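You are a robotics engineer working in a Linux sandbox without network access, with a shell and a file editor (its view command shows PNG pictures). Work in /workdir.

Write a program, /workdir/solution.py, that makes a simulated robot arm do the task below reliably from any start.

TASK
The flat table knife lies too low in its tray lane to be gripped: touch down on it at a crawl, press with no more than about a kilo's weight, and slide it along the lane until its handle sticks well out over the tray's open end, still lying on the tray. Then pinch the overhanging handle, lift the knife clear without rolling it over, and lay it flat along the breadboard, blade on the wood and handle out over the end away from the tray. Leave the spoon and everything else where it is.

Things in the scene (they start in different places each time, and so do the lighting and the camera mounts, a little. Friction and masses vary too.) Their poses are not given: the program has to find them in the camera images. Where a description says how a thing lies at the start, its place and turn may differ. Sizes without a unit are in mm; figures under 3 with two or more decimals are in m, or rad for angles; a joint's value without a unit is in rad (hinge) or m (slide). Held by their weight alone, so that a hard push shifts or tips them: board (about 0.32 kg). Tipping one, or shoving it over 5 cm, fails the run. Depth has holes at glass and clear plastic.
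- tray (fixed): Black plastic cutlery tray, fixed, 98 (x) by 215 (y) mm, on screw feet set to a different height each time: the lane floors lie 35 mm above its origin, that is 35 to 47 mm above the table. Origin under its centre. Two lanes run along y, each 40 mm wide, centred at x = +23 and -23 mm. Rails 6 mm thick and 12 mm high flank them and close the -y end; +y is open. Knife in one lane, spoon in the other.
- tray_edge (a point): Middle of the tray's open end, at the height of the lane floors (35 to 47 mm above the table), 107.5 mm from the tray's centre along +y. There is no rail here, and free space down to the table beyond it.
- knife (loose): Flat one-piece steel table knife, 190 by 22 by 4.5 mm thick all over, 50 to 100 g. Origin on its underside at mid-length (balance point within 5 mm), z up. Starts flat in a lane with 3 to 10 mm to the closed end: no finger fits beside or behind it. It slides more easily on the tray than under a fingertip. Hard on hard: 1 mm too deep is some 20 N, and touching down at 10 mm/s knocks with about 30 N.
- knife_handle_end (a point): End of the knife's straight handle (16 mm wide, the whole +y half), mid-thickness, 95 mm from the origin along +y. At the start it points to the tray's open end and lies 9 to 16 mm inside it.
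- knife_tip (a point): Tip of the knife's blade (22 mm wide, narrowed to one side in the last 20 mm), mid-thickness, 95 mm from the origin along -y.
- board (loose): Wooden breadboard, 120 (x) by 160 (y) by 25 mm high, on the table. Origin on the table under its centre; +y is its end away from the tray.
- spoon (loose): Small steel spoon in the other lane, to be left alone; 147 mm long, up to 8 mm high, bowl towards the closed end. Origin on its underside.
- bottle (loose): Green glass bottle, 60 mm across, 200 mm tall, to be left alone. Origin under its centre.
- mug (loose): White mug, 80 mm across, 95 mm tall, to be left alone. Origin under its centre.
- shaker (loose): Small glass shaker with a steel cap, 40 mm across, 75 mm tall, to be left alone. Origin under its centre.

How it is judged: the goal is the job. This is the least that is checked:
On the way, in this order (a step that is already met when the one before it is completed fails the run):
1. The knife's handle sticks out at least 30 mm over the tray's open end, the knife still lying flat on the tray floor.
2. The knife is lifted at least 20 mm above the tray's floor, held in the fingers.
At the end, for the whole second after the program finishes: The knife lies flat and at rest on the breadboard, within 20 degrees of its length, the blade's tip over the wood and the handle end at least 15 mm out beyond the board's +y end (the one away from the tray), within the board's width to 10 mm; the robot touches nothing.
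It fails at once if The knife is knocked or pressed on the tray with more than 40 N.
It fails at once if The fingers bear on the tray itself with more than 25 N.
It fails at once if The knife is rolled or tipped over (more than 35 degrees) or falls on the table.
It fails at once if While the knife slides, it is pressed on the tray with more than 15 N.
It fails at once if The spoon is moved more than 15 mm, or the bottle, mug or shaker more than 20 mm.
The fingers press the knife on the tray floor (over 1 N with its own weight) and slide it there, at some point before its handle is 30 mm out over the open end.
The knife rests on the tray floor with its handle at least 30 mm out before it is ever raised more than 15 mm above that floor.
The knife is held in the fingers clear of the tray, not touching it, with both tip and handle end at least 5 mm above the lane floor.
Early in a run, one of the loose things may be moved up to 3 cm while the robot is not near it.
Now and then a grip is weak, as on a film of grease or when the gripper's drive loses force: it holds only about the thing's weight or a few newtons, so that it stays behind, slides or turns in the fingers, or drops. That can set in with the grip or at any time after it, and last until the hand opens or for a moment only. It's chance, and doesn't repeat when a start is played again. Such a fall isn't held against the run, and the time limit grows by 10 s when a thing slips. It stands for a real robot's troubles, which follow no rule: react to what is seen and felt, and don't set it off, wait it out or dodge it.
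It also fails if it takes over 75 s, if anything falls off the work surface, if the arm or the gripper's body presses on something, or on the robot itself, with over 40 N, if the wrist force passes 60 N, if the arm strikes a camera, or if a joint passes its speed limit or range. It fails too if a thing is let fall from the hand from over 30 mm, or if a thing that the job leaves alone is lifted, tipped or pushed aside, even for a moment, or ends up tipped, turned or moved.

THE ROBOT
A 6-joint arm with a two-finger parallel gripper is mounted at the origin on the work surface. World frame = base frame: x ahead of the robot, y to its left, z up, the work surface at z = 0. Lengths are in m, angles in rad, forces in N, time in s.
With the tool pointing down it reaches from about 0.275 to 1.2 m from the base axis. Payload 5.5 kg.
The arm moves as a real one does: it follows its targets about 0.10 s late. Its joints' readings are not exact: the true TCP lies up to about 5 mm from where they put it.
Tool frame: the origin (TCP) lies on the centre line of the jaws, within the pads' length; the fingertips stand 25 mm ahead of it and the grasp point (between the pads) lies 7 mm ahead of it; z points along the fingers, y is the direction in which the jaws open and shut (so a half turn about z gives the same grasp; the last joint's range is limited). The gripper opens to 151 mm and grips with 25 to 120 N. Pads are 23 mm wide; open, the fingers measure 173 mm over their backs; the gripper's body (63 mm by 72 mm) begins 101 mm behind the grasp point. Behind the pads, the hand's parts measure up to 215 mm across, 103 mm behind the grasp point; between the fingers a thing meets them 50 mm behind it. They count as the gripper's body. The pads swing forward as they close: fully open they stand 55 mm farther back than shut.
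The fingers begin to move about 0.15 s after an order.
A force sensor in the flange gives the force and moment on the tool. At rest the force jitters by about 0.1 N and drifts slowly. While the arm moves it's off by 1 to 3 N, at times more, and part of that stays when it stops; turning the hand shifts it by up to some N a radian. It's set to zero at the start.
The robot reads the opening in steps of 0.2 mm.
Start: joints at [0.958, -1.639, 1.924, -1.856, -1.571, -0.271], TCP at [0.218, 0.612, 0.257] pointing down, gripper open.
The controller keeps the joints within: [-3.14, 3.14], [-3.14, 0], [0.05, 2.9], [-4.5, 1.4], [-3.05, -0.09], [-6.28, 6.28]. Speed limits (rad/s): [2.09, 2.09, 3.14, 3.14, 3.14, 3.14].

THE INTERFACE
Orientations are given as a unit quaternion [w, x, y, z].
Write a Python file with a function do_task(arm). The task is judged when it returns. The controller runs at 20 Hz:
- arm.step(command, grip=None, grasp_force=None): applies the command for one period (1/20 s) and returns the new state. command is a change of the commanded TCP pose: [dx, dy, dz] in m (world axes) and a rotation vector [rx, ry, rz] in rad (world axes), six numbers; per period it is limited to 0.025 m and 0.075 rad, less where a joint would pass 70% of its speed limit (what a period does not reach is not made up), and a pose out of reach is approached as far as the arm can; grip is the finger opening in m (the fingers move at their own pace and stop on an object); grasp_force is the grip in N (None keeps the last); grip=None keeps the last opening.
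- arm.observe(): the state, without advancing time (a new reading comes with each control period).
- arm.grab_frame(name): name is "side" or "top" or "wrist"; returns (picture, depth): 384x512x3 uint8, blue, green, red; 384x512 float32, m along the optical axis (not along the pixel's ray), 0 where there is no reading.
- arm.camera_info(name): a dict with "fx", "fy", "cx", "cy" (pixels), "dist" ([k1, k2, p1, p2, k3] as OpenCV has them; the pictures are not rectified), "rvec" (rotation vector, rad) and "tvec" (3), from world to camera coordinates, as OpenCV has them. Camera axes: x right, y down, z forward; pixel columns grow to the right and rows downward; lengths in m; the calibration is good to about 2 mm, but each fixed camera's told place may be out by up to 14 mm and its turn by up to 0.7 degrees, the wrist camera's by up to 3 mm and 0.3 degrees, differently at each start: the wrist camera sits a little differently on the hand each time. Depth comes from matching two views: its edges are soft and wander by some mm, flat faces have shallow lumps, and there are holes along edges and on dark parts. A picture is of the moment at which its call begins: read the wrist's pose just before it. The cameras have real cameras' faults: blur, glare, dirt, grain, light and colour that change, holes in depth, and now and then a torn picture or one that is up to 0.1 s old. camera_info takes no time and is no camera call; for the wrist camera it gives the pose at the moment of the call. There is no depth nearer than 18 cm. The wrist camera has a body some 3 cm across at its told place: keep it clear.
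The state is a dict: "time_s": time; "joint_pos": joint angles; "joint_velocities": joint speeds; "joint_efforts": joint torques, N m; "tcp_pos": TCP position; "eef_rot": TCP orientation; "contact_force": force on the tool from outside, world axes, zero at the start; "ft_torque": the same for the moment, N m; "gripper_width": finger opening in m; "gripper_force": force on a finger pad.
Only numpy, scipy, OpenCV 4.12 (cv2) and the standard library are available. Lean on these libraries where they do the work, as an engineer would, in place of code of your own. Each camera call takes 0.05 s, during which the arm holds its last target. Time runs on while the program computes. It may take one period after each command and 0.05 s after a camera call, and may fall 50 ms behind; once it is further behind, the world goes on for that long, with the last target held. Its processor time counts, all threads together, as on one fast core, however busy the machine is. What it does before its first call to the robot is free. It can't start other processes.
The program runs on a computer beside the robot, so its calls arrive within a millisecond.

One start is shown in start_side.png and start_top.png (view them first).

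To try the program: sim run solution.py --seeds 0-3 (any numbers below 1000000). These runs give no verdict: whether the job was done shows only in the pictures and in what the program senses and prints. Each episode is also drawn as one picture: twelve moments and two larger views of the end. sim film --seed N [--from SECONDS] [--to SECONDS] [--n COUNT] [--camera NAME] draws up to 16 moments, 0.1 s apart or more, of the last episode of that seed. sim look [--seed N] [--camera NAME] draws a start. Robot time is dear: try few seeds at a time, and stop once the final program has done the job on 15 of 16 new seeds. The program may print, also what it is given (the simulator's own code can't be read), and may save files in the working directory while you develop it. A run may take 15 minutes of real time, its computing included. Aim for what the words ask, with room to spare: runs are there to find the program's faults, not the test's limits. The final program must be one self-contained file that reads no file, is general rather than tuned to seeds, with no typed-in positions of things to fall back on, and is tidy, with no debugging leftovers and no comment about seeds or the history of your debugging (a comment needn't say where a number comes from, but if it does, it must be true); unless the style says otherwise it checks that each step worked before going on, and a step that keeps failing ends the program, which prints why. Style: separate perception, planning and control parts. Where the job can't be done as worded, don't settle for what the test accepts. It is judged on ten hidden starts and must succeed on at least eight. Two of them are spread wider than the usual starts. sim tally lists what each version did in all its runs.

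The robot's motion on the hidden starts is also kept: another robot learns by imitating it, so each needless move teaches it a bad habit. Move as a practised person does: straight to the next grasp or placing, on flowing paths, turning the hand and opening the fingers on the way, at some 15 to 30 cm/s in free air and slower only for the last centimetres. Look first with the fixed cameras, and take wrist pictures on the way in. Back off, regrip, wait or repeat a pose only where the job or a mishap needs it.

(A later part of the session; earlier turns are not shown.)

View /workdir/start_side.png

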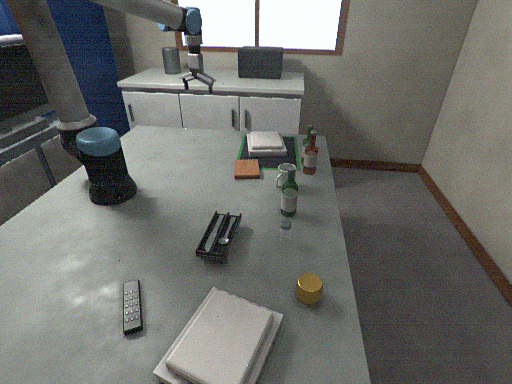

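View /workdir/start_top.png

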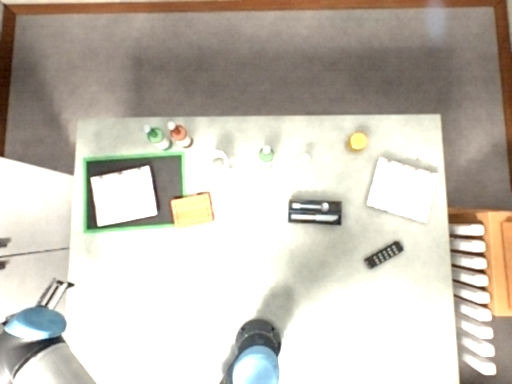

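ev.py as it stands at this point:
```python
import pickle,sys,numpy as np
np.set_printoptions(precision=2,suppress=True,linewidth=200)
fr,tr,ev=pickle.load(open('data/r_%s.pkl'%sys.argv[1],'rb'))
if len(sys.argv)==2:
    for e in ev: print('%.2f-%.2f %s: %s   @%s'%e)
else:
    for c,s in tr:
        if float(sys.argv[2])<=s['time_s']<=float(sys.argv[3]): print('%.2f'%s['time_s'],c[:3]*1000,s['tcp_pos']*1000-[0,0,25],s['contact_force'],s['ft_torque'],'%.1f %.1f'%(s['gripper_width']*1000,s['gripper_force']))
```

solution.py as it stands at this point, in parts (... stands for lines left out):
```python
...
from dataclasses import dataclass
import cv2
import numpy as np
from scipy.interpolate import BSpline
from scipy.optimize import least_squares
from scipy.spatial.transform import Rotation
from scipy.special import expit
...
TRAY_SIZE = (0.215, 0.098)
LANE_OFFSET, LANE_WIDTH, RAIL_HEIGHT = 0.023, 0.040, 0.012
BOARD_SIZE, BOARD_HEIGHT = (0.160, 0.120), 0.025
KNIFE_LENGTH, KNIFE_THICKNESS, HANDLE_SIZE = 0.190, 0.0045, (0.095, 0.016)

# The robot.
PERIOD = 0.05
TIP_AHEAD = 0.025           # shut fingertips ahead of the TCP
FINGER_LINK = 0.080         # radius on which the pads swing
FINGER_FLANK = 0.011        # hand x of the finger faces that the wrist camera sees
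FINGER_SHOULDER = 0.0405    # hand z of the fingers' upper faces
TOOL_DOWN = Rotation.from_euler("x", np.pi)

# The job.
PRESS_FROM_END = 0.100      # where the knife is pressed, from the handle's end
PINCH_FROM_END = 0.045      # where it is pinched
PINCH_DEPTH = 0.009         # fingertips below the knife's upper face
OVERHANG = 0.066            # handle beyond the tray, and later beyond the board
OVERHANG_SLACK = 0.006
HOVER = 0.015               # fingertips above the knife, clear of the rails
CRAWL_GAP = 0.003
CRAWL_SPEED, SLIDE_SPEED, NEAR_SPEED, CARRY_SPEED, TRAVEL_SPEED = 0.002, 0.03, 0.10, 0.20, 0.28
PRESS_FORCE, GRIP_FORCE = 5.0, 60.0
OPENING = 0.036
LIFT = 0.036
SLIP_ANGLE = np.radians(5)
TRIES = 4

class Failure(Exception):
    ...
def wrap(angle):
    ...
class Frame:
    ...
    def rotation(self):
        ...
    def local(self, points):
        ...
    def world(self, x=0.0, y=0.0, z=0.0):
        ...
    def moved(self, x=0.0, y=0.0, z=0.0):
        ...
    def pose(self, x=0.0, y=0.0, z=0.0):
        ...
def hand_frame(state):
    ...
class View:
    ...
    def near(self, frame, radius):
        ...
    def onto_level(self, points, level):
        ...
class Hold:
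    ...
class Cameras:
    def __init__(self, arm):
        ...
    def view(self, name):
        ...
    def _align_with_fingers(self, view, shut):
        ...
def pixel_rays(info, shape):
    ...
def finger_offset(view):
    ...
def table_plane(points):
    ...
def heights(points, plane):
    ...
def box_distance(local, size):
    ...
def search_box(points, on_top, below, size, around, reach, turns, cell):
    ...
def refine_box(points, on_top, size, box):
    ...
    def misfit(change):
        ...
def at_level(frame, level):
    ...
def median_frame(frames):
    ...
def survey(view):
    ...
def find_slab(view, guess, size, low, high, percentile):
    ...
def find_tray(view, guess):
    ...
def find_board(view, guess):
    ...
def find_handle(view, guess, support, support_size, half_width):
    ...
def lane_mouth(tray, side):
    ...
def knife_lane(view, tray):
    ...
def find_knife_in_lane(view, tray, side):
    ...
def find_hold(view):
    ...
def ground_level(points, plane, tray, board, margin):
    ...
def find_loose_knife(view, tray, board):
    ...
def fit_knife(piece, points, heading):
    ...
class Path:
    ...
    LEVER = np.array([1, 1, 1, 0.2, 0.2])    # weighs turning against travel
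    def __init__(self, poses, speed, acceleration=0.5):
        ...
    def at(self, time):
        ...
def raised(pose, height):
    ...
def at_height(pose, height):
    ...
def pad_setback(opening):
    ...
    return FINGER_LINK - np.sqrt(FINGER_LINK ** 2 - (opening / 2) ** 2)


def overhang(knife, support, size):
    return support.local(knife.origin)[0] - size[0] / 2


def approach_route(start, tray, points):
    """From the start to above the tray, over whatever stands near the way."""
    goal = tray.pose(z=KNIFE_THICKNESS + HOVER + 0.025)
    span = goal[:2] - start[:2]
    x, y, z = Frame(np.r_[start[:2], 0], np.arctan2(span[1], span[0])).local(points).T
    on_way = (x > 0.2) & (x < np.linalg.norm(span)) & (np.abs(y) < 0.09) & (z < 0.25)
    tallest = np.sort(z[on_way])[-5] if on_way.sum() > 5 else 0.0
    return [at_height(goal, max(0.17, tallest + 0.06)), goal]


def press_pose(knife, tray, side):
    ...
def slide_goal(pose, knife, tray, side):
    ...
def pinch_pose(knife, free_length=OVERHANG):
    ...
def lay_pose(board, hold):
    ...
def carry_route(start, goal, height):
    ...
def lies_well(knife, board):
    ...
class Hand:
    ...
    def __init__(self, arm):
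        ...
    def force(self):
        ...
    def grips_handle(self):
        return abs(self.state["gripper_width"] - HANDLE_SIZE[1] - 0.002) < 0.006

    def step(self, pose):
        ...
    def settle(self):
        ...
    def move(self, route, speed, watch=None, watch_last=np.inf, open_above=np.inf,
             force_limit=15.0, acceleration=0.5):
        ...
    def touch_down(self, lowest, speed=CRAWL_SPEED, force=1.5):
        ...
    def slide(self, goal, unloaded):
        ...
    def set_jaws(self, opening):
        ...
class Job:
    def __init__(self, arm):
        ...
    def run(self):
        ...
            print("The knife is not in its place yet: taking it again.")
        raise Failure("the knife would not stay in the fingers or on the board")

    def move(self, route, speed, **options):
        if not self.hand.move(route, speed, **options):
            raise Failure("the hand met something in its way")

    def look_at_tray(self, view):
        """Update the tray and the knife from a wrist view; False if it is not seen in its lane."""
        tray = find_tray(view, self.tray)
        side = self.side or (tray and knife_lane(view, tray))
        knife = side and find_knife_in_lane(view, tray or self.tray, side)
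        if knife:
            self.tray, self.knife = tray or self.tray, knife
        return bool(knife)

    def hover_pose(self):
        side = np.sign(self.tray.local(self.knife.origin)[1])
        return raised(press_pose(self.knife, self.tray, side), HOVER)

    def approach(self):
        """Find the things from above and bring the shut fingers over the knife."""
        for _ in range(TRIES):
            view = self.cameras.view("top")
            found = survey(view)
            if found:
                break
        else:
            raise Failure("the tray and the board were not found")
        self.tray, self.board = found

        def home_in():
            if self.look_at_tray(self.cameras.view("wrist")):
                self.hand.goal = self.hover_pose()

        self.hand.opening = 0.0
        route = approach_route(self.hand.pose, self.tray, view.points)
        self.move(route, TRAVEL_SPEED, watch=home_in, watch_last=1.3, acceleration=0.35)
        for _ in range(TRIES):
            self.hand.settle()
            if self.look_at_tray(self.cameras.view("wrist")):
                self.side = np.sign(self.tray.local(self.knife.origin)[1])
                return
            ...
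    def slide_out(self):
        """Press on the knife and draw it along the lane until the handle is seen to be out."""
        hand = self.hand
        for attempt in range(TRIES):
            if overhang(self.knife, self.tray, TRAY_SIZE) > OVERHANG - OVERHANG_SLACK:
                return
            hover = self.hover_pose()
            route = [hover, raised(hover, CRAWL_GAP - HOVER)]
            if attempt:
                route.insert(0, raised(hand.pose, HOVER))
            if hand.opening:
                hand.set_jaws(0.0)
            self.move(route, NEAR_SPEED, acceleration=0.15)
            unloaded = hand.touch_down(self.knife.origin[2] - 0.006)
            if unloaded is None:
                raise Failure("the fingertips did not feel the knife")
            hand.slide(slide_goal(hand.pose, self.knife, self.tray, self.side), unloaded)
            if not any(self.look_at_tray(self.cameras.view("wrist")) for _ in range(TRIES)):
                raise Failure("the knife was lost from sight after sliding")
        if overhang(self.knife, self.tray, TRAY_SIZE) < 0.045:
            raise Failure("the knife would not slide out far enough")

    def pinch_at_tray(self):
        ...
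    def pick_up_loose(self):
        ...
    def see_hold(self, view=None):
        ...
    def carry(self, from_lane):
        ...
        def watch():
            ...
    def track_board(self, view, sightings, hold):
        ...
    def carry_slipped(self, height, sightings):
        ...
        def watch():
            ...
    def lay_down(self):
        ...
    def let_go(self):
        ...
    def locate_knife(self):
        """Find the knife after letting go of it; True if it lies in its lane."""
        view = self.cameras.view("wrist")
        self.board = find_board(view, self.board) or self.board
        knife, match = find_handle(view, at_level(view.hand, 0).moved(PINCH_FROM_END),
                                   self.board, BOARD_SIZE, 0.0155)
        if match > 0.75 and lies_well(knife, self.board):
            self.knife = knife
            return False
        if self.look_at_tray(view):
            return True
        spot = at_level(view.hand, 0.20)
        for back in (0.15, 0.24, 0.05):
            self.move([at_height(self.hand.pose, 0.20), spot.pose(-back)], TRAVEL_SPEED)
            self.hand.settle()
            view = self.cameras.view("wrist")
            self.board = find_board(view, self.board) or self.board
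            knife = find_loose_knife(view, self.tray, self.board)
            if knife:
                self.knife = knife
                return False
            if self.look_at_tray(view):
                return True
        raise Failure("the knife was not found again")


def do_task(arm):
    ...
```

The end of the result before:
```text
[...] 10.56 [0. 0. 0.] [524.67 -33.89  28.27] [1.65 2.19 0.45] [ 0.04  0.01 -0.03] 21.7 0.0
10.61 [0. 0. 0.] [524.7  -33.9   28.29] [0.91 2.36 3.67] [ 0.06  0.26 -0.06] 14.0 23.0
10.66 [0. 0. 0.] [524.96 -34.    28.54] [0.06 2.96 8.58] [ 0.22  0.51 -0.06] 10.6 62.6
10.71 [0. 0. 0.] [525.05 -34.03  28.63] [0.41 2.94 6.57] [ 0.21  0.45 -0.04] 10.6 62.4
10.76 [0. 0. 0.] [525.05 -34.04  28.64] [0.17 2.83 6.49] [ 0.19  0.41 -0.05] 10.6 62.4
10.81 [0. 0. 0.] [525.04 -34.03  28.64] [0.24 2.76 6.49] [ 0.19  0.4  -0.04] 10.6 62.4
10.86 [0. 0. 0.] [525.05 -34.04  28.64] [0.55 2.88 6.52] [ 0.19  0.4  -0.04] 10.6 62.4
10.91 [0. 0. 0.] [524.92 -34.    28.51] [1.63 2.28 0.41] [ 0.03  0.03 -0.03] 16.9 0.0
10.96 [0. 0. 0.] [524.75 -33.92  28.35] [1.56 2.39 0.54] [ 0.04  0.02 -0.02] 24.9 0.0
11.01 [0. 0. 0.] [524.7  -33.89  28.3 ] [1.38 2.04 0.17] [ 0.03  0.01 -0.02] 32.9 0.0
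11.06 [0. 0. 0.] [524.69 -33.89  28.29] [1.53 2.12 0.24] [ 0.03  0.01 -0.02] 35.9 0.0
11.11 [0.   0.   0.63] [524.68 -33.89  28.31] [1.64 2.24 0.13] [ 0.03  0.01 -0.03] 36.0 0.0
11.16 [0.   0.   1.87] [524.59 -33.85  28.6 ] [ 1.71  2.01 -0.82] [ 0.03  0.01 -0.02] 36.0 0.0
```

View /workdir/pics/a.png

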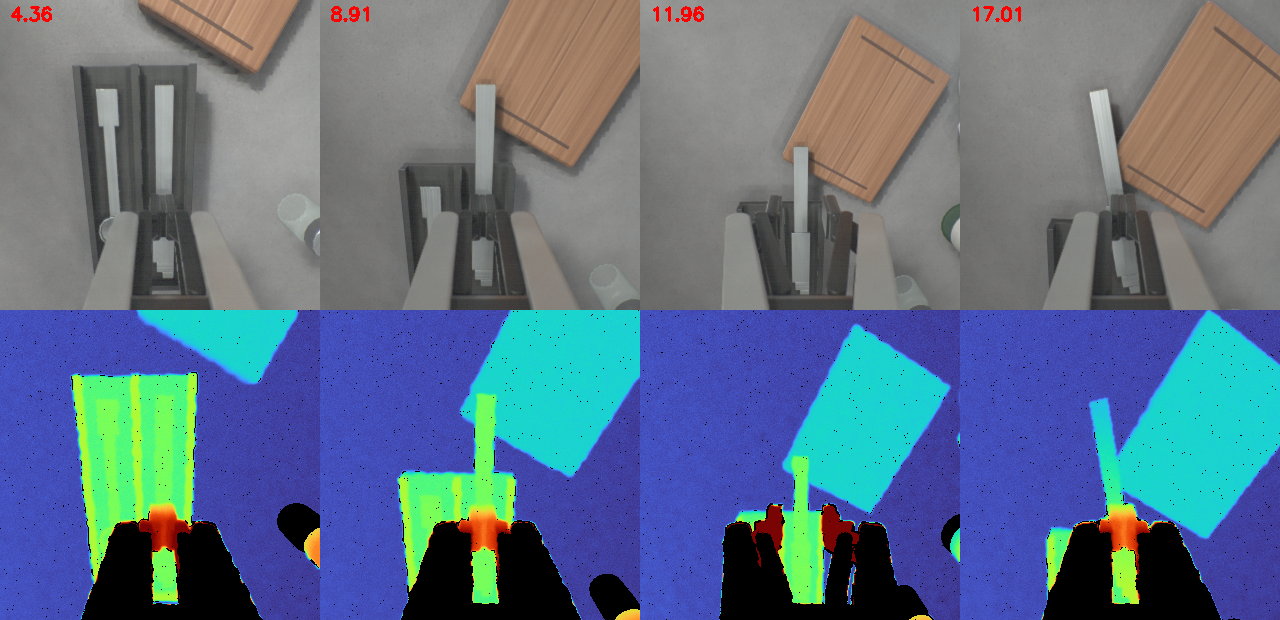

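```bash
cd /workdir; cat > ed.py <<'E'
s=open('/workdir/solution.py').read()
def R(a,b):
    global s
    assert s.count(a)==1,(s.count(a),a)
    s=s.replace(a,b)
def B(a,b,new):
    global s
    i=s.index(a);j=s.index(b,i+1);s=s[:i]+new+s[j:]
def W(): open('/workdir/solution.py','w').write(s)
E
python3 - <<'E'
from ed import *
R("FINGER_SHOULDER = 0.0405","FINGER_SHOULDER = 0.0424")
R("0.002, 0.03, 0.10","0.002, 0.04, 0.10")
R("5.0, 60.0","5.0, 50.0")
R('''        return abs(self.state["gripper_width"] - HANDLE_SIZE[1] - 0.002) < 0.006''','''        """Whether the jaws are held apart; they flex, so they read less than the handle's width."""
        return 0.008 < self.state["gripper_width"] < 0.024''')
B("    def look_at_tray","    def approach",'''    def look_at_tray(self, view):
        """Update the tray, the knife and its lane from a wrist view; False unless all are seen."""
        tray = find_tray(view, self.tray)
        side = tray and knife_lane(view, tray)
        knife = side and find_knife_in_lane(view, tray, side)
        if knife:
            self.tray, self.side, self.knife = tray, side, knife
        return bool(knife)

    def look_at_lane(self, view):
        """Update the knife from a wrist view; False if it is not seen flat in its lane."""
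        knife = find_knife_in_lane(view, self.tray, self.side)
        self.knife = knife or self.knife
        return bool(knife)

    def hover_pose(self):
        return raised(press_pose(self.knife, self.tray, self.side), HOVER)

''')
R("                self.side = np.sign(self.tray.local(self.knife.origin)[1])\n","")
R('any(self.look_at_tray(','any(self.look_at_lane(')
import ed
ed.s=ed.s.replace("if self.look_at_tray(view):","if self.look_at_lane(view):")
W()
E
cat solution.py devtail.py > dev.py; sim run dev.py --seeds 1-2; python3 ev.py 274045 | tail -n +17; python3 ev.py 153747
```

```text
seed 1: ran (16.88 s, 0.08 s of it while the program computed)
  peaks (forces smoothed over 0.04 s; joint_speed as a share of its limit): {'wrist_N': 5.99, 'joint_speed': 0.33}
  printed:
    Done: the knife lies on the board.
    log 274045
seed 2: ran (18.24 s, 0.39 s of it while the program computed)
  peaks (forces smoothed over 0.04 s; joint_speed as a share of its limit): {'wrist_N': 6.13, 'joint_speed': 0.33}
  printed:
    Done: the knife lies on the board.
    log 153747
seed 1 drawn, picture: /workdir/pics/film_9_1.png
seed 2 drawn, picture: /workdir/pics/film_9_2.png
2 run
4.58-4.58 knife_lane: -1   @[[ 562.5 -171.2   50.7] yaw 105.8 p -0.0]
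4.58-4.58 find_handle: [[534.9 -72.2  39. ] yaw 105.9 p 0.0] 0.91   @[[ 562.5 -171.2   50.7] yaw 105.8 p -0.0]
4.58-5.23 move: True   @[[ 562.3 -168.3   42.6] yaw 105.7 p -0.0]
5.23-6.78 touch_down: 0.47   @[[ 562.5 -168.4   39.2] yaw 105.7 p 0.0]
6.78-9.43 slide: True   @[[540.8 -90.   39.1] yaw 105.7 p 0.1]
9.48-9.48 find_handle: [[513.6   6.7  39. ] yaw 105.6 p 0.0] 0.94   @[[540.8 -89.8  39.1] yaw 105.7 p 0.1]
9.48-10.83 move: True   @[[525.4 -36.3  30.6] yaw 105.6 p -0.0]
10.83-11.23 set_jaws: None   @[[525.9 -36.5  30.3] yaw 105.6 p 0.0]
11.48-11.48 find_hold: droop -0.1 depth 8.3   @[[525.2 -36.   35.9] yaw 105.6 p -0.0]
11.73-11.73 find_hold: droop -0.1 depth 8.4   @[[523.9 -30.   58.6] yaw 105.6 p 0.0]
11.98-11.98 find_hold: droop -0.1 depth 8.4   @[[519.8 -12.1  66.4] yaw 105.2 p 0.0]
11.98-11.98 find_board: [[569.3  51.7  22.8] yaw 77.7 p 0.0]   @[[519.8 -12.1  66.4] yaw 105.2 p 0.0]
12.23-12.23 find_hold: droop -0.1 depth 8.3   @[[533.3   9.   65.2] yaw 100.6 p -0.0]
12.23-12.23 find_board: [[570.4  48.7  22.4] yaw 77.7 p 0.0]   @[[533.3   9.   65.2] yaw 100.6 p -0.0]
12.48-12.48 find_hold: droop -0.2 depth 8.3   @[[556.6  33.6  64.3] yaw 92.3 p -0.0]
12.48-12.48 find_board: [[571.4  48.5  22.6] yaw 78.2 p 0.0]   @[[556.6  33.6  64.3] yaw 92.3 p -0.0]
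12.73-12.73 find_hold: droop -0.2 depth 8.3   @[[572.5  67.4  64.1] yaw 83.9 p -0.0]
12.73-12.73 find_board: [[572.3  49.1  22.7] yaw 78.4 p 0.0]   @[[572.5  67.4  64.1] yaw 83.9 p -0.0]
12.98-12.98 find_hold: droop -0.1 depth 8.4   @[[584.2 106.6  64.1] yaw 78.7 p -0.0]
12.98-12.98 find_board: [[573.   50.2  22.9] yaw 78.1 p 0.0]   @[[584.2 106.6  64.1] yaw 78.7 p -0.0]
13.23-13.23 find_hold: droop -0.2 depth 8.3   @[[590.4 134.3  58.8] yaw 78.1 p -0.0]
13.23-13.23 find_board: [[572.7  52.1  23. ] yaw 76.2 p 0.0]   @[[590.4 134.3  58.8] yaw 78.1 p -0.0]
13.48-13.48 find_hold: droop -0.1 depth 8.3   @[[593.1 147.3  35.5] yaw 78.1 p -0.0]
13.48-13.48 find_board: None   @[[593.1 147.3  35.5] yaw 78.1 p -0.0]
11.23-13.68 move: True   @[[593.1 148.9  22.8] yaw 78.1 p 0.0]
13.68-14.28 touch_down: -0.42   @[[593.5 149.1  18.9] yaw 78.1 p 0.0]
14.28-14.58 set_jaws: None   @[[593.5 149.1  18.4] yaw 78.1 p -0.0]
14.58-15.38 move: True   @[[593.8 149.1  93. ] yaw 78.1 p -0.0]
15.58-15.58 find_board: [[573.6  50.9  24.2] yaw 77.8 p 0.0]   @[[593.6 149.1  95.1] yaw 78.1 p -0.0]
15.58-15.58 find_handle: [[602.5 192.9  27.2] yaw 77.6 p 0.0] 0.91   @[[593.6 149.1  95.1] yaw 78.1 p -0.0]
15.58-15.58 lies_well: True   @[[593.6 149.1  95.1] yaw 78.1 p -0.0]
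15.58-15.58 lies_well: True   @[[593.6 149.1  95.1] yaw 78.1 p -0.0]
0.05-0.15 survey: [[ 533.8 -224.5   41. ] yaw 76.0 p 0.0] [[480.  259.7  25. ] yaw 106.9 p 0.0]   @[[217.9 612.4 232. ] yaw 70.4 p -0.0]
3.20-3.20 finger_offset: [-1.7  0.3 -0.8]   @[[470.3 -54.9 157.1] yaw 74.9 p 0.0]
3.20-3.20 find_tray: [[ 532.9 -234.2   40.3] yaw 74.7 p 0.0]   @[[470.3 -54.9 157.1] yaw 74.9 p 0.0]
3.25-3.25 knife_lane: None   @[[473.7 -64.6 155.1] yaw 74.9 p 0.0]
3.50-3.50 finger_offset: [-1.8  0.3 -0.6]   @[[ 494.4 -119.   142.8] yaw 75.3 p 0.0]
3.50-3.50 find_tray: [[ 523.5 -231.7   39.8] yaw 78.0 p 0.0]   @[[ 494.4 -119.   142.8] yaw 75.3 p 0.0]
3.50-3.50 knife_lane: None   @[[ 494.4 -119.   142.8] yaw 75.3 p 0.0]
3.75-3.75 finger_offset: [-1.7  0.2 -0.7]   @[[ 515.8 -176.1  124.7] yaw 75.7 p 0.0]
3.75-3.75 find_tray: [[ 517.  -223.7   42.1] yaw 76.0 p 0.0]   @[[ 515.8 -176.1  124.7] yaw 75.7 p 0.0]
3.75-3.75 knife_lane: -1   @[[ 515.8 -176.1  124.7] yaw 75.7 p 0.0]
3.75-3.81 find_handle: [[ 563.7 -137.3   46.3] yaw 74.2 p 0.0] 0.91   @[[ 518.5 -184.   121.3] yaw 75.7 p -0.0]
4.06-4.06 finger_offset: [-1.6  0.5 -0.4]   @[[ 531.1 -217.7   95. ] yaw 75.9 p 0.0]
4.06-4.06 find_tray: [[ 516.8 -224.7   42.2] yaw 76.3 p 0.0]   @[[ 531.1 -217.7   95. ] yaw 75.9 p 0.0]
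4.06-4.06 knife_lane: -1   @[[ 531.1 -217.7   95. ] yaw 75.9 p 0.0]
4.06-4.12 find_handle: [[ 563.2 -137.    46.4] yaw 74.6 p 0.0] 0.91   @[[ 532.2 -222.2   88.7] yaw 75.9 p -0.0]
0.15-4.47 move: True   @[[ 536.4 -233.    63. ] yaw 76.3 p -0.0]
4.67-4.67 finger_offset: [-1.8  0.4 -0.9]   @[[ 536.7 -233.4   61.4] yaw 76.3 p -0.0]
4.67-4.67 find_tray: [[ 515.8 -224.3   42.5] yaw 75.6 p 0.0]   @[[ 536.7 -233.4   61.4] yaw 76.3 p -0.0]
4.67-4.67 knife_lane: -1   @[[ 536.7 -233.4   61.4] yaw 76.3 p -0.0]
4.67-4.72 find_handle: [[ 563.5 -137.4   46.8] yaw 74.4 p 0.0] 0.94   @[[ 536.7 -233.4   61.4] yaw 76.3 p -0.0]
4.72-5.33 move: True   @[[ 536.5 -233.6   50.4] yaw 75.6 p -0.0]
5.33-6.72 touch_down: 0.59   @[[ 536.6 -233.7   47.2] yaw 75.6 p 0.0]
6.72-9.28 slide: True   @[[ 556.3 -159.2   47.1] yaw 75.6 p 0.0]
9.32-9.32 find_handle: [[583.2 -63.4  46.7] yaw 74.2 p 0.0] 0.93   @[[ 556.3 -159.1   47.1] yaw 75.6 p 0.0]
9.32-10.68 move: True   @[[ 571.  -105.7   38.3] yaw 74.2 p -0.0]
10.68-11.07 set_jaws: None   @[[ 571.5 -106.    38. ] yaw 74.2 p 0.0]
11.32-11.32 find_hold: droop -0.1 depth 8.4   @[[ 570.9 -105.4   43.6] yaw 74.2 p -0.0]
11.57-11.57 find_hold: droop -0.1 depth 8.4   @[[573.1 -99.4  66.2] yaw 74.1 p -0.0]
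11.82-11.82 find_hold: droop -0.1 depth 8.4   @[[576.8 -82.3  74. ] yaw 74.3 p 0.0]
12.07-12.07 find_hold: droop -0.1 depth 8.4   @[[571.9 -50.   74. ] yaw 76.4 p -0.0]
12.32-12.32 find_hold: droop -0.0 depth 8.4   @[[560.3  -4.3  74. ] yaw 80.1 p -0.0]
12.57-12.57 find_hold: droop -0.1 depth 8.4   @[[546.9  41.9  74. ] yaw 84.0 p -0.0]
12.82-12.82 find_hold: droop -0.1 depth 8.4   @[[532.8  87.7  74. ] yaw 88.0 p -0.0]
13.07-13.07 find_hold: droop -0.1 depth 8.3   @[[518.4 133.5  74. ] yaw 92.1 p -0.0]
13.32-13.32 find_hold: droop -0.0 depth 8.4   @[[503.9 179.2  74. ] yaw 96.1 p -0.0]
13.57-13.57 find_hold: droop -0.1 depth 8.5   @[[489.5 225.1  74. ] yaw 100.0 p -0.0]
13.57-13.57 find_board: [[477.  262.1  22.5] yaw 106.4 p 0.0]   @[[489.5 225.1  74. ] yaw 100.0 p -0.0]
13.82-13.82 find_hold: droop -0.1 depth 8.4   @[[473.8 272.9  72.5] yaw 103.3 p -0.0]
13.82-13.82 find_board: [[477.1 262.5  22.6] yaw 105.9 p 0.0]   @[[473.8 272.9  72.5] yaw 103.3 p -0.0]
14.07-14.07 find_hold: droop -0.1 depth 8.4   @[[460.1 317.6  71.7] yaw 105.8 p -0.0]
14.07-14.07 find_board: [[476.2 264.   22.5] yaw 105.0 p 0.0]   @[[460.1 317.6  71.7] yaw 105.8 p -0.0]
14.32-14.32 find_hold: droop -0.1 depth 8.4   @[[453.1 345.   66.4] yaw 106.0 p -0.0]
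14.32-14.32 find_board: [[474.7 265.   22.7] yaw 103.4 p 0.0]   @[[453.1 345.   66.4] yaw 106.0 p -0.0]
14.57-14.57 find_hold: droop -0.1 depth 8.4   @[[450.4 359.   41. ] yaw 105.4 p -0.0]
14.57-14.57 find_board: [[470.5 270.3  17.3] yaw 97.2 p 0.0]   @[[450.4 359.   41. ] yaw 105.4 p -0.0]
11.07-14.93 move: True   @[[450.9 362.8  21.1] yaw 103.7 p 0.0]
14.93-15.53 touch_down: -0.31   @[[451.3 363.3  18.5] yaw 103.4 p -0.0]
15.53-15.82 set_jaws: None   @[[451.3 363.2  18.1] yaw 103.4 p -0.0]
15.82-16.68 move: True   @[[451.6 363.4 100.9] yaw 103.4 p -0.0]
16.88-16.88 find_board: [[476.4 264.5  23.4] yaw 106.1 p 0.0]   @[[451.4 363.3 102.6] yaw 103.4 p -0.0]
16.88-16.88 find_handle: [[439.3 406.5  26.9] yaw 104.8 p 0.0] 0.93   @[[451.4 363.3 102.6] yaw 103.4 p -0.0]
16.88-16.88 lies_well: True   @[[451.4 363.3 102.6] yaw 103.4 p -0.0]
16.88-16.88 lies_well: True   @[[451.4 363.3 102.6] yaw 103.4 p -0.0]
```

View /workdir/pics/film_9_2.png

```bash
cd /workdir; python3 ev.py 274045 | head -17; python3 ev.py 153747 2.8 5.4;  python3 ev.py 153747 10.9 12.5; python3 ev.py 153747 14.3 15.9
```

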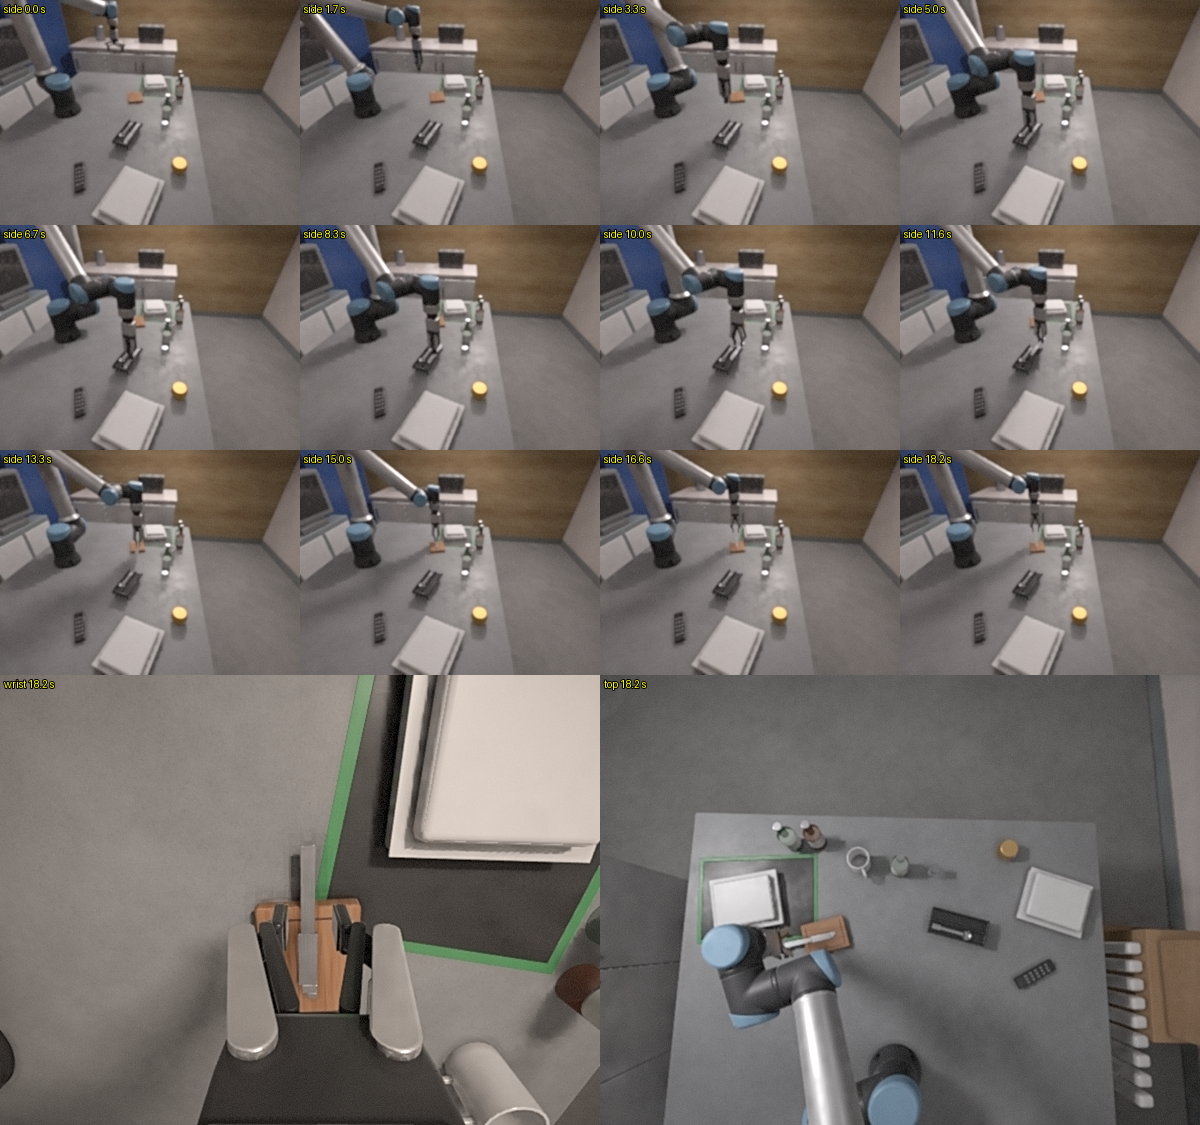

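```text
0.05-0.13 survey: [[ 534.2 -151.3   41. ] yaw 105.9 p 0.0] [[542.5  78.8  25. ] yaw 77.5 p 0.0]   @[[217.9 612.4 232. ] yaw 70.4 p 0.0]
2.98-2.98 finger_offset: [-0.6  3.4  0.3]   @[[467.1  11.8 158.8] yaw 98.4 p 0.0]
2.98-2.98 find_tray: None   @[[467.1  11.8 158.8] yaw 98.4 p 0.0]
3.23-3.23 finger_offset: [-0.5  3.3  0.3]   @[[493.  -50.6 143.9] yaw 101.3 p 0.0]
3.23-3.23 find_tray: [[ 544.1 -163.    34.4] yaw 97.8 p 0.0]   @[[493.  -50.6 143.9] yaw 101.3 p 0.0]
3.23-3.23 knife_lane: None   @[[493.  -50.6 143.9] yaw 101.3 p 0.0]
3.48-3.48 finger_offset: [-0.5  3.7  0.1]   @[[ 515.7 -105.9  125.2] yaw 103.8 p 0.0]
3.48-3.48 find_tray: [[ 538.  -165.7   34.6] yaw 106.3 p 0.0]   @[[ 515.7 -105.9  125.2] yaw 103.8 p 0.0]
3.48-3.48 knife_lane: None   @[[ 515.7 -105.9  125.2] yaw 103.8 p 0.0]
3.73-3.73 finger_offset: [-0.3  3.3  0.3]   @[[ 529.7 -140.2  105. ] yaw 105.4 p 0.0]
3.73-3.73 find_tray: [[ 539.  -170.7   31.8] yaw 105.8 p 0.0]   @[[ 529.7 -140.2  105. ] yaw 105.4 p 0.0]
3.73-3.73 knife_lane: -1   @[[ 529.7 -140.2  105. ] yaw 105.4 p 0.0]
3.73-3.73 find_handle: [[536.6 -74.6  35.7] yaw 105.0 p 0.0] 0.92   @[[ 529.7 -140.2  105. ] yaw 105.4 p 0.0]
0.13-4.38 move: True   @[[ 561.7 -170.9   51.9] yaw 105.8 p -0.0]
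4.58-4.58 finger_offset: [-0.2  3.4  0.1]   @[[ 562.5 -171.2   50.7] yaw 105.8 p -0.0]
4.58-4.58 find_tray: [[ 537.6 -166.5   35. ] yaw 105.7 p 0.0]   @[[ 562.5 -171.2   50.7] yaw 105.8 p -0.0]
4.58-4.58 knife_lane: -1   @[[ 562.5 -171.2   50.7] yaw 105.8 p -0.0]
2.80 [  4.89 -12.96  -2.01] [430.35  50.56 175.  ] [-1.18  0.13 -2.18] [0.01 0.02 0.  ] -0.0 0.0
2.85 [  4.89 -12.95  -2.07] [435.24  37.6  173.04] [-1.27  1.24 -0.16] [0.01 0.02 0.  ] 0.0 0.0
2.90 [  4.89 -12.94  -2.14] [440.13  24.64 171.02] [-1.54  1.99 -0.59] [0.01 0.03 0.01] 0.0 0.0
2.95 [  4.88 -12.93  -2.21] [445.01  11.7  168.94] [-0.37 -0.24  0.53] [0.01 0.03 0.  ] 0.0 0.0
3.00 [  4.88 -12.92  -2.29] [449.89  -1.25 166.8 ] [ 0.33 -0.3   0.78] [0.01 0.01 0.  ] -0.0 0.0
3.05 [  4.87 -12.91  -2.37] [454.77 -14.18 164.59] [ 0.09 -1.38  0.5 ] [0.01 0.02 0.01] -0.0 0.0
3.10 [  4.87 -12.89  -2.47] [459.64 -27.1  162.29] [ 0.34  1.07 -0.58] [0.01 0.03 0.01] 0.0 0.0
3.15 [  7.29 -19.3   -3.89] [464.65 -40.31 159.86] [-0.13  1.97  1.75] [0.41 0.19 0.01] -0.0 0.0
3.30 [  7.27 -19.25  -4.17] [475.39 -69.66 153.91] [-1.82  4.35  1.53] [0.9  0.38 0.01] -0.0 0.0
3.35 [  4.83 -12.8   -2.96] [479.05 -78.9  152.04] [0.29 1.02 1.66] [0.36 0.16 0.01] -0.0 0.0
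3.40 [  4.82 -12.76  -3.13] [483.86 -91.31 149.41] [-0.19  0.6   0.86] [0.06 0.03 0.  ] 0.0 0.0
3.45 [  7.2  -19.06  -5.08] [ 488.87 -104.43  146.35] [-1.4   3.95  1.32] [0.41 0.18 0.01] -0.0 0.0
3.55 [  6.88 -18.22  -5.44] [ 498.16 -129.46  139.86] [-0.15  3.37  1.01] [0.43 0.19 0.02] -0.0 0.0
3.60 [  4.19 -11.09  -3.69] [ 502.51 -140.82  136.64] [-0.69  0.47  0.95] [0.06 0.04 0.  ] -0.0 0.0
3.65 [  3.85 -10.2   -3.73] [ 507.16 -153.12  132.91] [ 0.54 -2.02  0.06] [-0.13 -0.03  0.01] 0.0 0.0
3.70 [  5.15 -13.65  -5.69] [ 511.49 -164.64  129.  ] [-0.19 -0.19  1.34] [0.15 0.08 0.01] -0.0 0.0
3.86 [  4.9  -13.41  -8.06] [ 519.67 -187.23  119.84] [-1.54  3.83  3.6 ] [0.7  0.27 0.01] -0.0 0.0
3.91 [ 3.05 -8.55 -7.42] [ 522.35 -193.68  116.43] [-0.66  3.05  3.53] [0.24 0.09 0.  ] -0.0 0.0
3.96 [ 2.58 -7.22 -8.14] [ 525.55 -202.16  110.6 ] [0.92 0.34 1.41] [-0.05 -0.02 -0.  ] 0.0 0.0
4.01 [  2.78  -7.65 -10.09] [ 528.47 -210.31  103.27] [1.58 1.49 0.49] [-0.01  0.01  0.01] 0.0 0.0
4.17 [ 1.84 -4.89 -8.93] [ 532.8  -223.97   86.31] [-2.43  1.92  2.39] [0.25 0.12 0.  ] -0.0 0.0
4.22 [ 0.78 -2.01 -5.66] [ 534.22 -226.77   82.49] [0.36 0.36 1.63] [-0.03 -0.03  0.  ] 0.0 0.0
4.27 [ 0.43 -1.06 -4.28] [ 535.23 -229.41   76.98] [ 1.38 -0.23 -0.16] [-0.1  -0.02 -0.  ] 0.0 0.0
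4.32 [ 0.2  -0.46 -2.94] [ 535.79 -231.19   71.74] [ 0.6  -0.31 -0.21] [-0.09 -0.02  0.  ] 0.0 0.0
4.37 [ 0.09 -0.18 -1.7 ] [ 536.1  -232.22   67.59] [-0.7  -0.16 -0.55] [-0.06 -0.01 -0.  ] 0.0 0.0
4.42 [ 0.04 -0.08 -0.63] [ 536.29 -232.76   64.76] [-0.41 -0.49 -0.58] [-0.03 -0.    0.01] -0.0 0.0
4.47 [ 0.07 -0.12 -0.65] [ 536.38 -233.03   63.01] [-0.18  0.82  0.08] [0.01 0.01 0.  ] -0.0 0.0
4.52 [0. 0. 0.] [ 536.52 -233.23   62.05] [-0.36  0.23  0.61] [0. 0. 0.] 0.0 0.0
4.57 [0. 0. 0.] [ 536.6  -233.33   61.58] [0.25 0.34 0.42] [0.01 0.   0.  ] 0.0 0.0
4.62 [0. 0. 0.] [ 536.65 -233.39   61.42] [0.22 0.12 0.83] [ 0.01  0.02 -0.  ] -0.0 0.0
4.78 [-0.01 -0.02  0.01] [ 536.73 -233.45   61.4 ] [0.57 0.18 0.64] [0.01 0.   0.  ] 0.0 0.0
4.83 [-0.02 -0.04 -0.18] [ 536.73 -233.46   61.4 ] [0.23 0.41 0.55] [0.02 0.02 0.01] -0.0 0.0
4.88 [-0.03 -0.05 -0.63] [ 536.73 -233.5    61.32] [ 0.49 -0.03  0.96] [0.02 0.01 0.  ] -0.0 0.0
4.92 [-0.02 -0.04 -1.12] [ 536.74 -233.56   61.  ] [-0.19 -0.1   0.85] [0.02 0.01 0.01] 0.0 0.0
4.97 [-0.02 -0.03 -1.54] [ 536.74 -233.62   60.29] [-0.25 -0.18  0.27] [0.02 0.01 0.  ] 0.0 0.0
5.03 [-0.01 -0.02 -1.94] [ 536.73 -233.67   59.14] [0.12 0.   0.29] [0.02 0.02 0.  ] -0.0 0.0
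5.08 [-0.01 -0.01 -1.97] [ 536.72 -233.7    57.58] [0.23 0.1  0.18] [ 0.02  0.01 -0.  ] 0.0 0.0
5.12 [-0.   -0.01 -1.6 ] [ 536.69 -233.7    55.77] [ 0.2  -0.76  0.03] [ 0.01  0.02 -0.  ] 0.0 0.0
5.17 [-0.   -0.   -1.23] [ 536.63 -233.67   53.99] [ 0.02 -0.26 -0.15] [ 0.02  0.01 -0.  ] -0.0 0.0
5.22 [-0.   -0.   -0.86] [ 536.59 -233.65   52.46] [-0.03 -0.11 -0.15] [ 0.02  0.01 -0.01] -0.0 0.0
5.28 [-0.   -0.   -0.48] [ 536.56 -233.64   51.27] [ 0.18 -0.09  0.34] [ 0.02  0.01 -0.01] -0.0 0.0
5.33 [-0.   -0.   -0.11] [ 536.55 -233.63   50.45] [0.27 0.07 0.09] [ 0.02  0.01 -0.  ] -0.0 0.0
5.38 [ 0.   0.  -0.1] [ 536.55 -233.63   49.99] [-0.24  0.42  0.22] [ 0.02  0.01 -0.  ] -0.0 0.0
10.93 [0. 0. 0.] [ 571.16 -105.79   37.67] [ 0.39 -0.25  0.45] [0.02 0.01 0.  ] 21.7 0.0
10.97 [0. 0. 0.] [ 571.2  -105.81   37.7 ] [-0.53  0.5   4.18] [ 0.07  0.35 -0.09] 14.0 22.1
11.03 [0. 0. 0.] [ 571.45 -105.95   37.98] [-1.    0.53  7.49] [ 0.2   0.52 -0.03] 11.3 52.4
11.07 [0. 0. 0.] [ 571.49 -105.97   38.03] [-0.67  0.4   6.03] [ 0.17  0.42 -0.03] 11.3 52.3
11.12 [0.  0.  0.5] [ 571.49 -105.97   38.06] [-0.47  0.17  5.53] [ 0.09  0.29 -0.02] 11.3 52.2
11.18 [0.   0.01 1.5 ] [ 571.4  -105.94   38.26] [ 0.59 -0.6   1.53] [-0.16 -0.15  0.01] 11.3 51.8
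11.22 [0.02 0.06 2.5 ] [ 571.18 -105.8    38.89] [ 0.21 -0.41 -1.22] [ 0.08  0.03 -0.01] 11.3 51.4
11.28 [0.1  0.36 5.61] [ 570.97 -105.64   40.48] [-0.05  0.44 -1.78] [ 0.03  0.01 -0.  ] 11.3 51.4
11.38 [0.33 1.15 7.78] [ 571.24 -105.37   46.54] [ 0.13 -1.82 -2.7 ] [-0.06 -0.04 -0.  ] 11.3 51.4
11.43 [0.47 1.65 5.81] [ 571.14 -104.67   50.56] [ 0.32  0.3  -1.99] [ 0.    0.09 -0.01] 11.3 51.4
11.47 [0.62 2.19 4.66] [ 571.53 -103.57   56.  ] [-0.23 -0.56 -0.65] [-0.01  0.04 -0.  ] 11.3 51.4
11.53 [1.14 4.03 4.75] [ 572.22 -101.9    61.41] [-0.04 -1.26 -2.04] [-0.13  0.06 -0.  ] 11.3 51.4
11.62 [1.42 5.01 2.61] [573.87 -97.4   69.38] [ 0.64 -1.29 -1.17] [-0.15  0.03 -0.  ] 11.3 51.5
11.68 [1.1  3.88 0.62] [574.56 -94.49  71.44] [-0.99 -1.27 -1.34] [-0.02  0.06 -0.01] 11.3 51.5
11.72 [0.65 3.57 0.03] [575.54 -90.87  72.95] [0.18 0.27 0.45] [ 0.06 -0.01 -0.  ] 11.3 51.5
11.78 [-0.21  6.87  0.  ] [576.4  -87.02  73.71] [ 0.7  -1.63 -0.06] [-0.17 -0.06 -0.  ] 11.3 51.5
11.88 [-1.21  8.93  0.  ] [576.75 -78.64  74.  ] [ 0.92 -2.78 -0.62] [-0.29 -0.05 -0.02] 11.3 51.4
11.93 [-1.29  7.08  0.  ] [576.3  -73.59  74.03] [ 0.66 -1.57 -0.2 ] [-0.13 -0.07 -0.01] 11.3 51.4
11.97 [-1.67  7.98  0.  ] [575.32 -67.01  74.01] [ 1.08 -0.48  0.05] [-0.06 -0.05 -0.  ] 11.3 51.4
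12.03 [-3.14 13.49  0.  ] [573.92 -59.42  73.99] [ 0.69 -2.93 -1.45] [-0.38 -0.1  -0.01] 11.3 51.4
12.12 [-3.56 14.04  0.  ] [570.2  -42.85  73.93] [ 1.4  -2.93 -2.61] [-0.37 -0.05 -0.01] 11.3 51.4
12.18 [-2.47  9.32  0.  ] [568.28 -34.48  74.01] [ 1.26 -0.61 -1.8 ] [-0.07 -0.05 -0.  ] 11.3 51.4
12.22 [-2.54  9.29  0.  ] [565.8  -24.78  74.  ] [ 2.52 -1.71 -0.59] [ 0.09  0.01 -0.  ] 11.3 51.4
12.28 [-3.91 13.9   0.  ] [563.18 -14.97  73.99] [ 1.6  -3.72 -0.3 ] [-0.24 -0.06 -0.01] 11.3 51.4
12.38 [-4.   13.86  0.  ] [557.98   3.4   73.93] [ 0.31 -2.11 -1.53] [-0.32 -0.03 -0.01] 11.3 51.4
12.43 [-2.71  9.22  0.  ] [555.68  11.93  74.02] [0.44 0.44 0.01] [-0.05 -0.05 -0.  ] 11.3 51.4
12.47 [-2.74  9.21  0.  ] [552.89  21.58  74.01] [ 0.29 -1.59 -0.57] [0.09 0.02 0.01] 11.3 51.4
14.38 [-0.94  4.8  -7.3 ] [452.12 348.06  63.76] [ 0.79 -0.81  0.21] [-0.06  0.1   0.  ] 11.3 51.5
14.43 [-0.4   2.78 -6.44] [451.74 351.34  59.99] [ 0.89 -0.16  1.09] [0.07 0.   0.01] 11.3 51.5
14.47 [-0.24  1.94 -6.82] [451.2  354.53  54.48] [-0.34  0.52  0.44] [0.14 0.04 0.  ] 11.3 51.5
14.53 [-0.17  1.4  -8.58] [450.74 357.11  48.03] [-1.49  0.6  -0.6 ] [0.12 0.07 0.01] 11.3 51.5
14.62 [ 0.23  0.93 -6.4 ] [449.75 359.85  35.87] [-0.86  0.99 -0.24] [0.03 0.17 0.01] 11.3 51.4
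14.68 [ 0.3   0.58 -3.02] [450.   360.74  31.59] [ 0.5   1.42 -0.18] [ 0.07 -0.    0.02] 11.3 51.4
14.72 [ 0.25  0.41 -2.03] [450.16 361.41  27.52] [-0.01  1.01 -0.79] [0.07 0.03 0.01] 11.3 51.4
14.78 [ 0.19  0.28 -1.02] [450.33 361.93  24.5 ] [-0.41  1.32 -0.78] [0.06 0.01 0.02] 11.3 51.4
14.82 [ 0.13  0.18 -0.14] [450.5  362.31  22.48] [-0.17  0.5  -1.34] [0.06 0.01 0.  ] 11.3 51.4
14.88 [ 0.08  0.12 -0.  ] [450.69 362.59  21.45] [ 0.11  0.56 -1.02] [0.06 0.01 0.  ] 11.3 51.4
14.93 [ 0.14  0.2  -0.  ] [450.87 362.82  21.06] [-0.47  0.71 -0.6 ] [0.04 0.02 0.01] 11.3 51.4
14.97 [ 0.    0.   -0.25] [451.06 363.02  20.96] [-0.18  0.38 -0.31] [0.05 0.01 0.02] 11.3 51.5
15.03 [ 0.    0.   -0.25] [451.2  363.15  20.85] [-0.23  0.6  -0.34] [0.05 0.01 0.01] 11.3 51.5
15.07 [ 0.    0.   -0.25] [451.26 363.21  20.67] [-0.05  0.81 -0.29] [0.04 0.01 0.02] 11.3 51.5
15.12 [ 0.    0.   -0.25] [451.26 363.22  20.44] [-0.19  0.92 -0.19] [0.04 0.01 0.01] 11.3 51.5
15.18 [ 0.    0.   -0.25] [451.26 363.23  20.2 ] [-0.42  1.07 -0.58] [0.04 0.02 0.01] 11.3 51.5
15.22 [ 0.    0.   -0.25] [451.27 363.23  19.95] [ 0.02  0.76 -0.4 ] [0.03 0.01 0.01] 11.3 51.5
15.28 [ 0.    0.   -0.25] [451.26 363.24  19.7 ] [-0.3   0.65 -0.46] [0.04 0.01 0.01] 11.3 51.5
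15.32 [ 0.    0.   -0.25] [451.27 363.23  19.45] [-0.09  1.03 -0.01] [0.04 0.01 0.02] 11.3 51.5
15.38 [ 0.    0.   -0.25] [451.26 363.23  19.2 ] [-0.1   1.1  -0.31] [0.04 0.02 0.01] 11.3 51.5
15.43 [ 0.    0.   -0.25] [451.27 363.23  18.96] [ 0.32  0.88 -0.1 ] [0.03 0.01 0.02] 11.3 51.5
15.47 [ 0.    0.   -0.25] [451.28 363.23  18.72] [-0.3   0.62  0.93] [0.01 0.04 0.01] 11.3 51.6
15.53 [ 0.    0.   -0.25] [451.34 363.26  18.53] [-0.68  0.44  3.39] [-0.12  0.24 -0.  ] 11.3 51.9
15.57 [0. 0. 0.] [451.46 363.29  18.4 ] [-1.14  0.73  5.19] [-0.19  0.35 -0.01] 11.3 52.1
15.62 [0. 0. 0.] [451.54 363.32  18.34] [-1.1   0.5   6.04] [-0.24  0.39 -0.02] 11.3 52.2
15.68 [0. 0. 0.] [451.58 363.34  18.34] [-0.95  0.66  6.  ] [-0.26  0.4  -0.01] 11.3 52.2
15.72 [0. 0. 0.] [451.48 363.3   18.21] [-0.06  0.71  0.65] [-0.01  0.02  0.01] 17.8 0.0
15.78 [0. 0. 0.] [451.37 363.26  18.09] [0.01 0.89 0.47] [-0.    0.01  0.01] 25.7 0.0
15.82 [0. 0. 0.] [451.34 363.25  18.06] [0.01 0.92 0.71] [-0.01  0.    0.02] 33.7 0.0
15.88 [0.   0.   0.63] [451.33 363.25  18.08] [-0.33  0.94  0.36] [-0.    0.    0.01] 35.9 0.0
```

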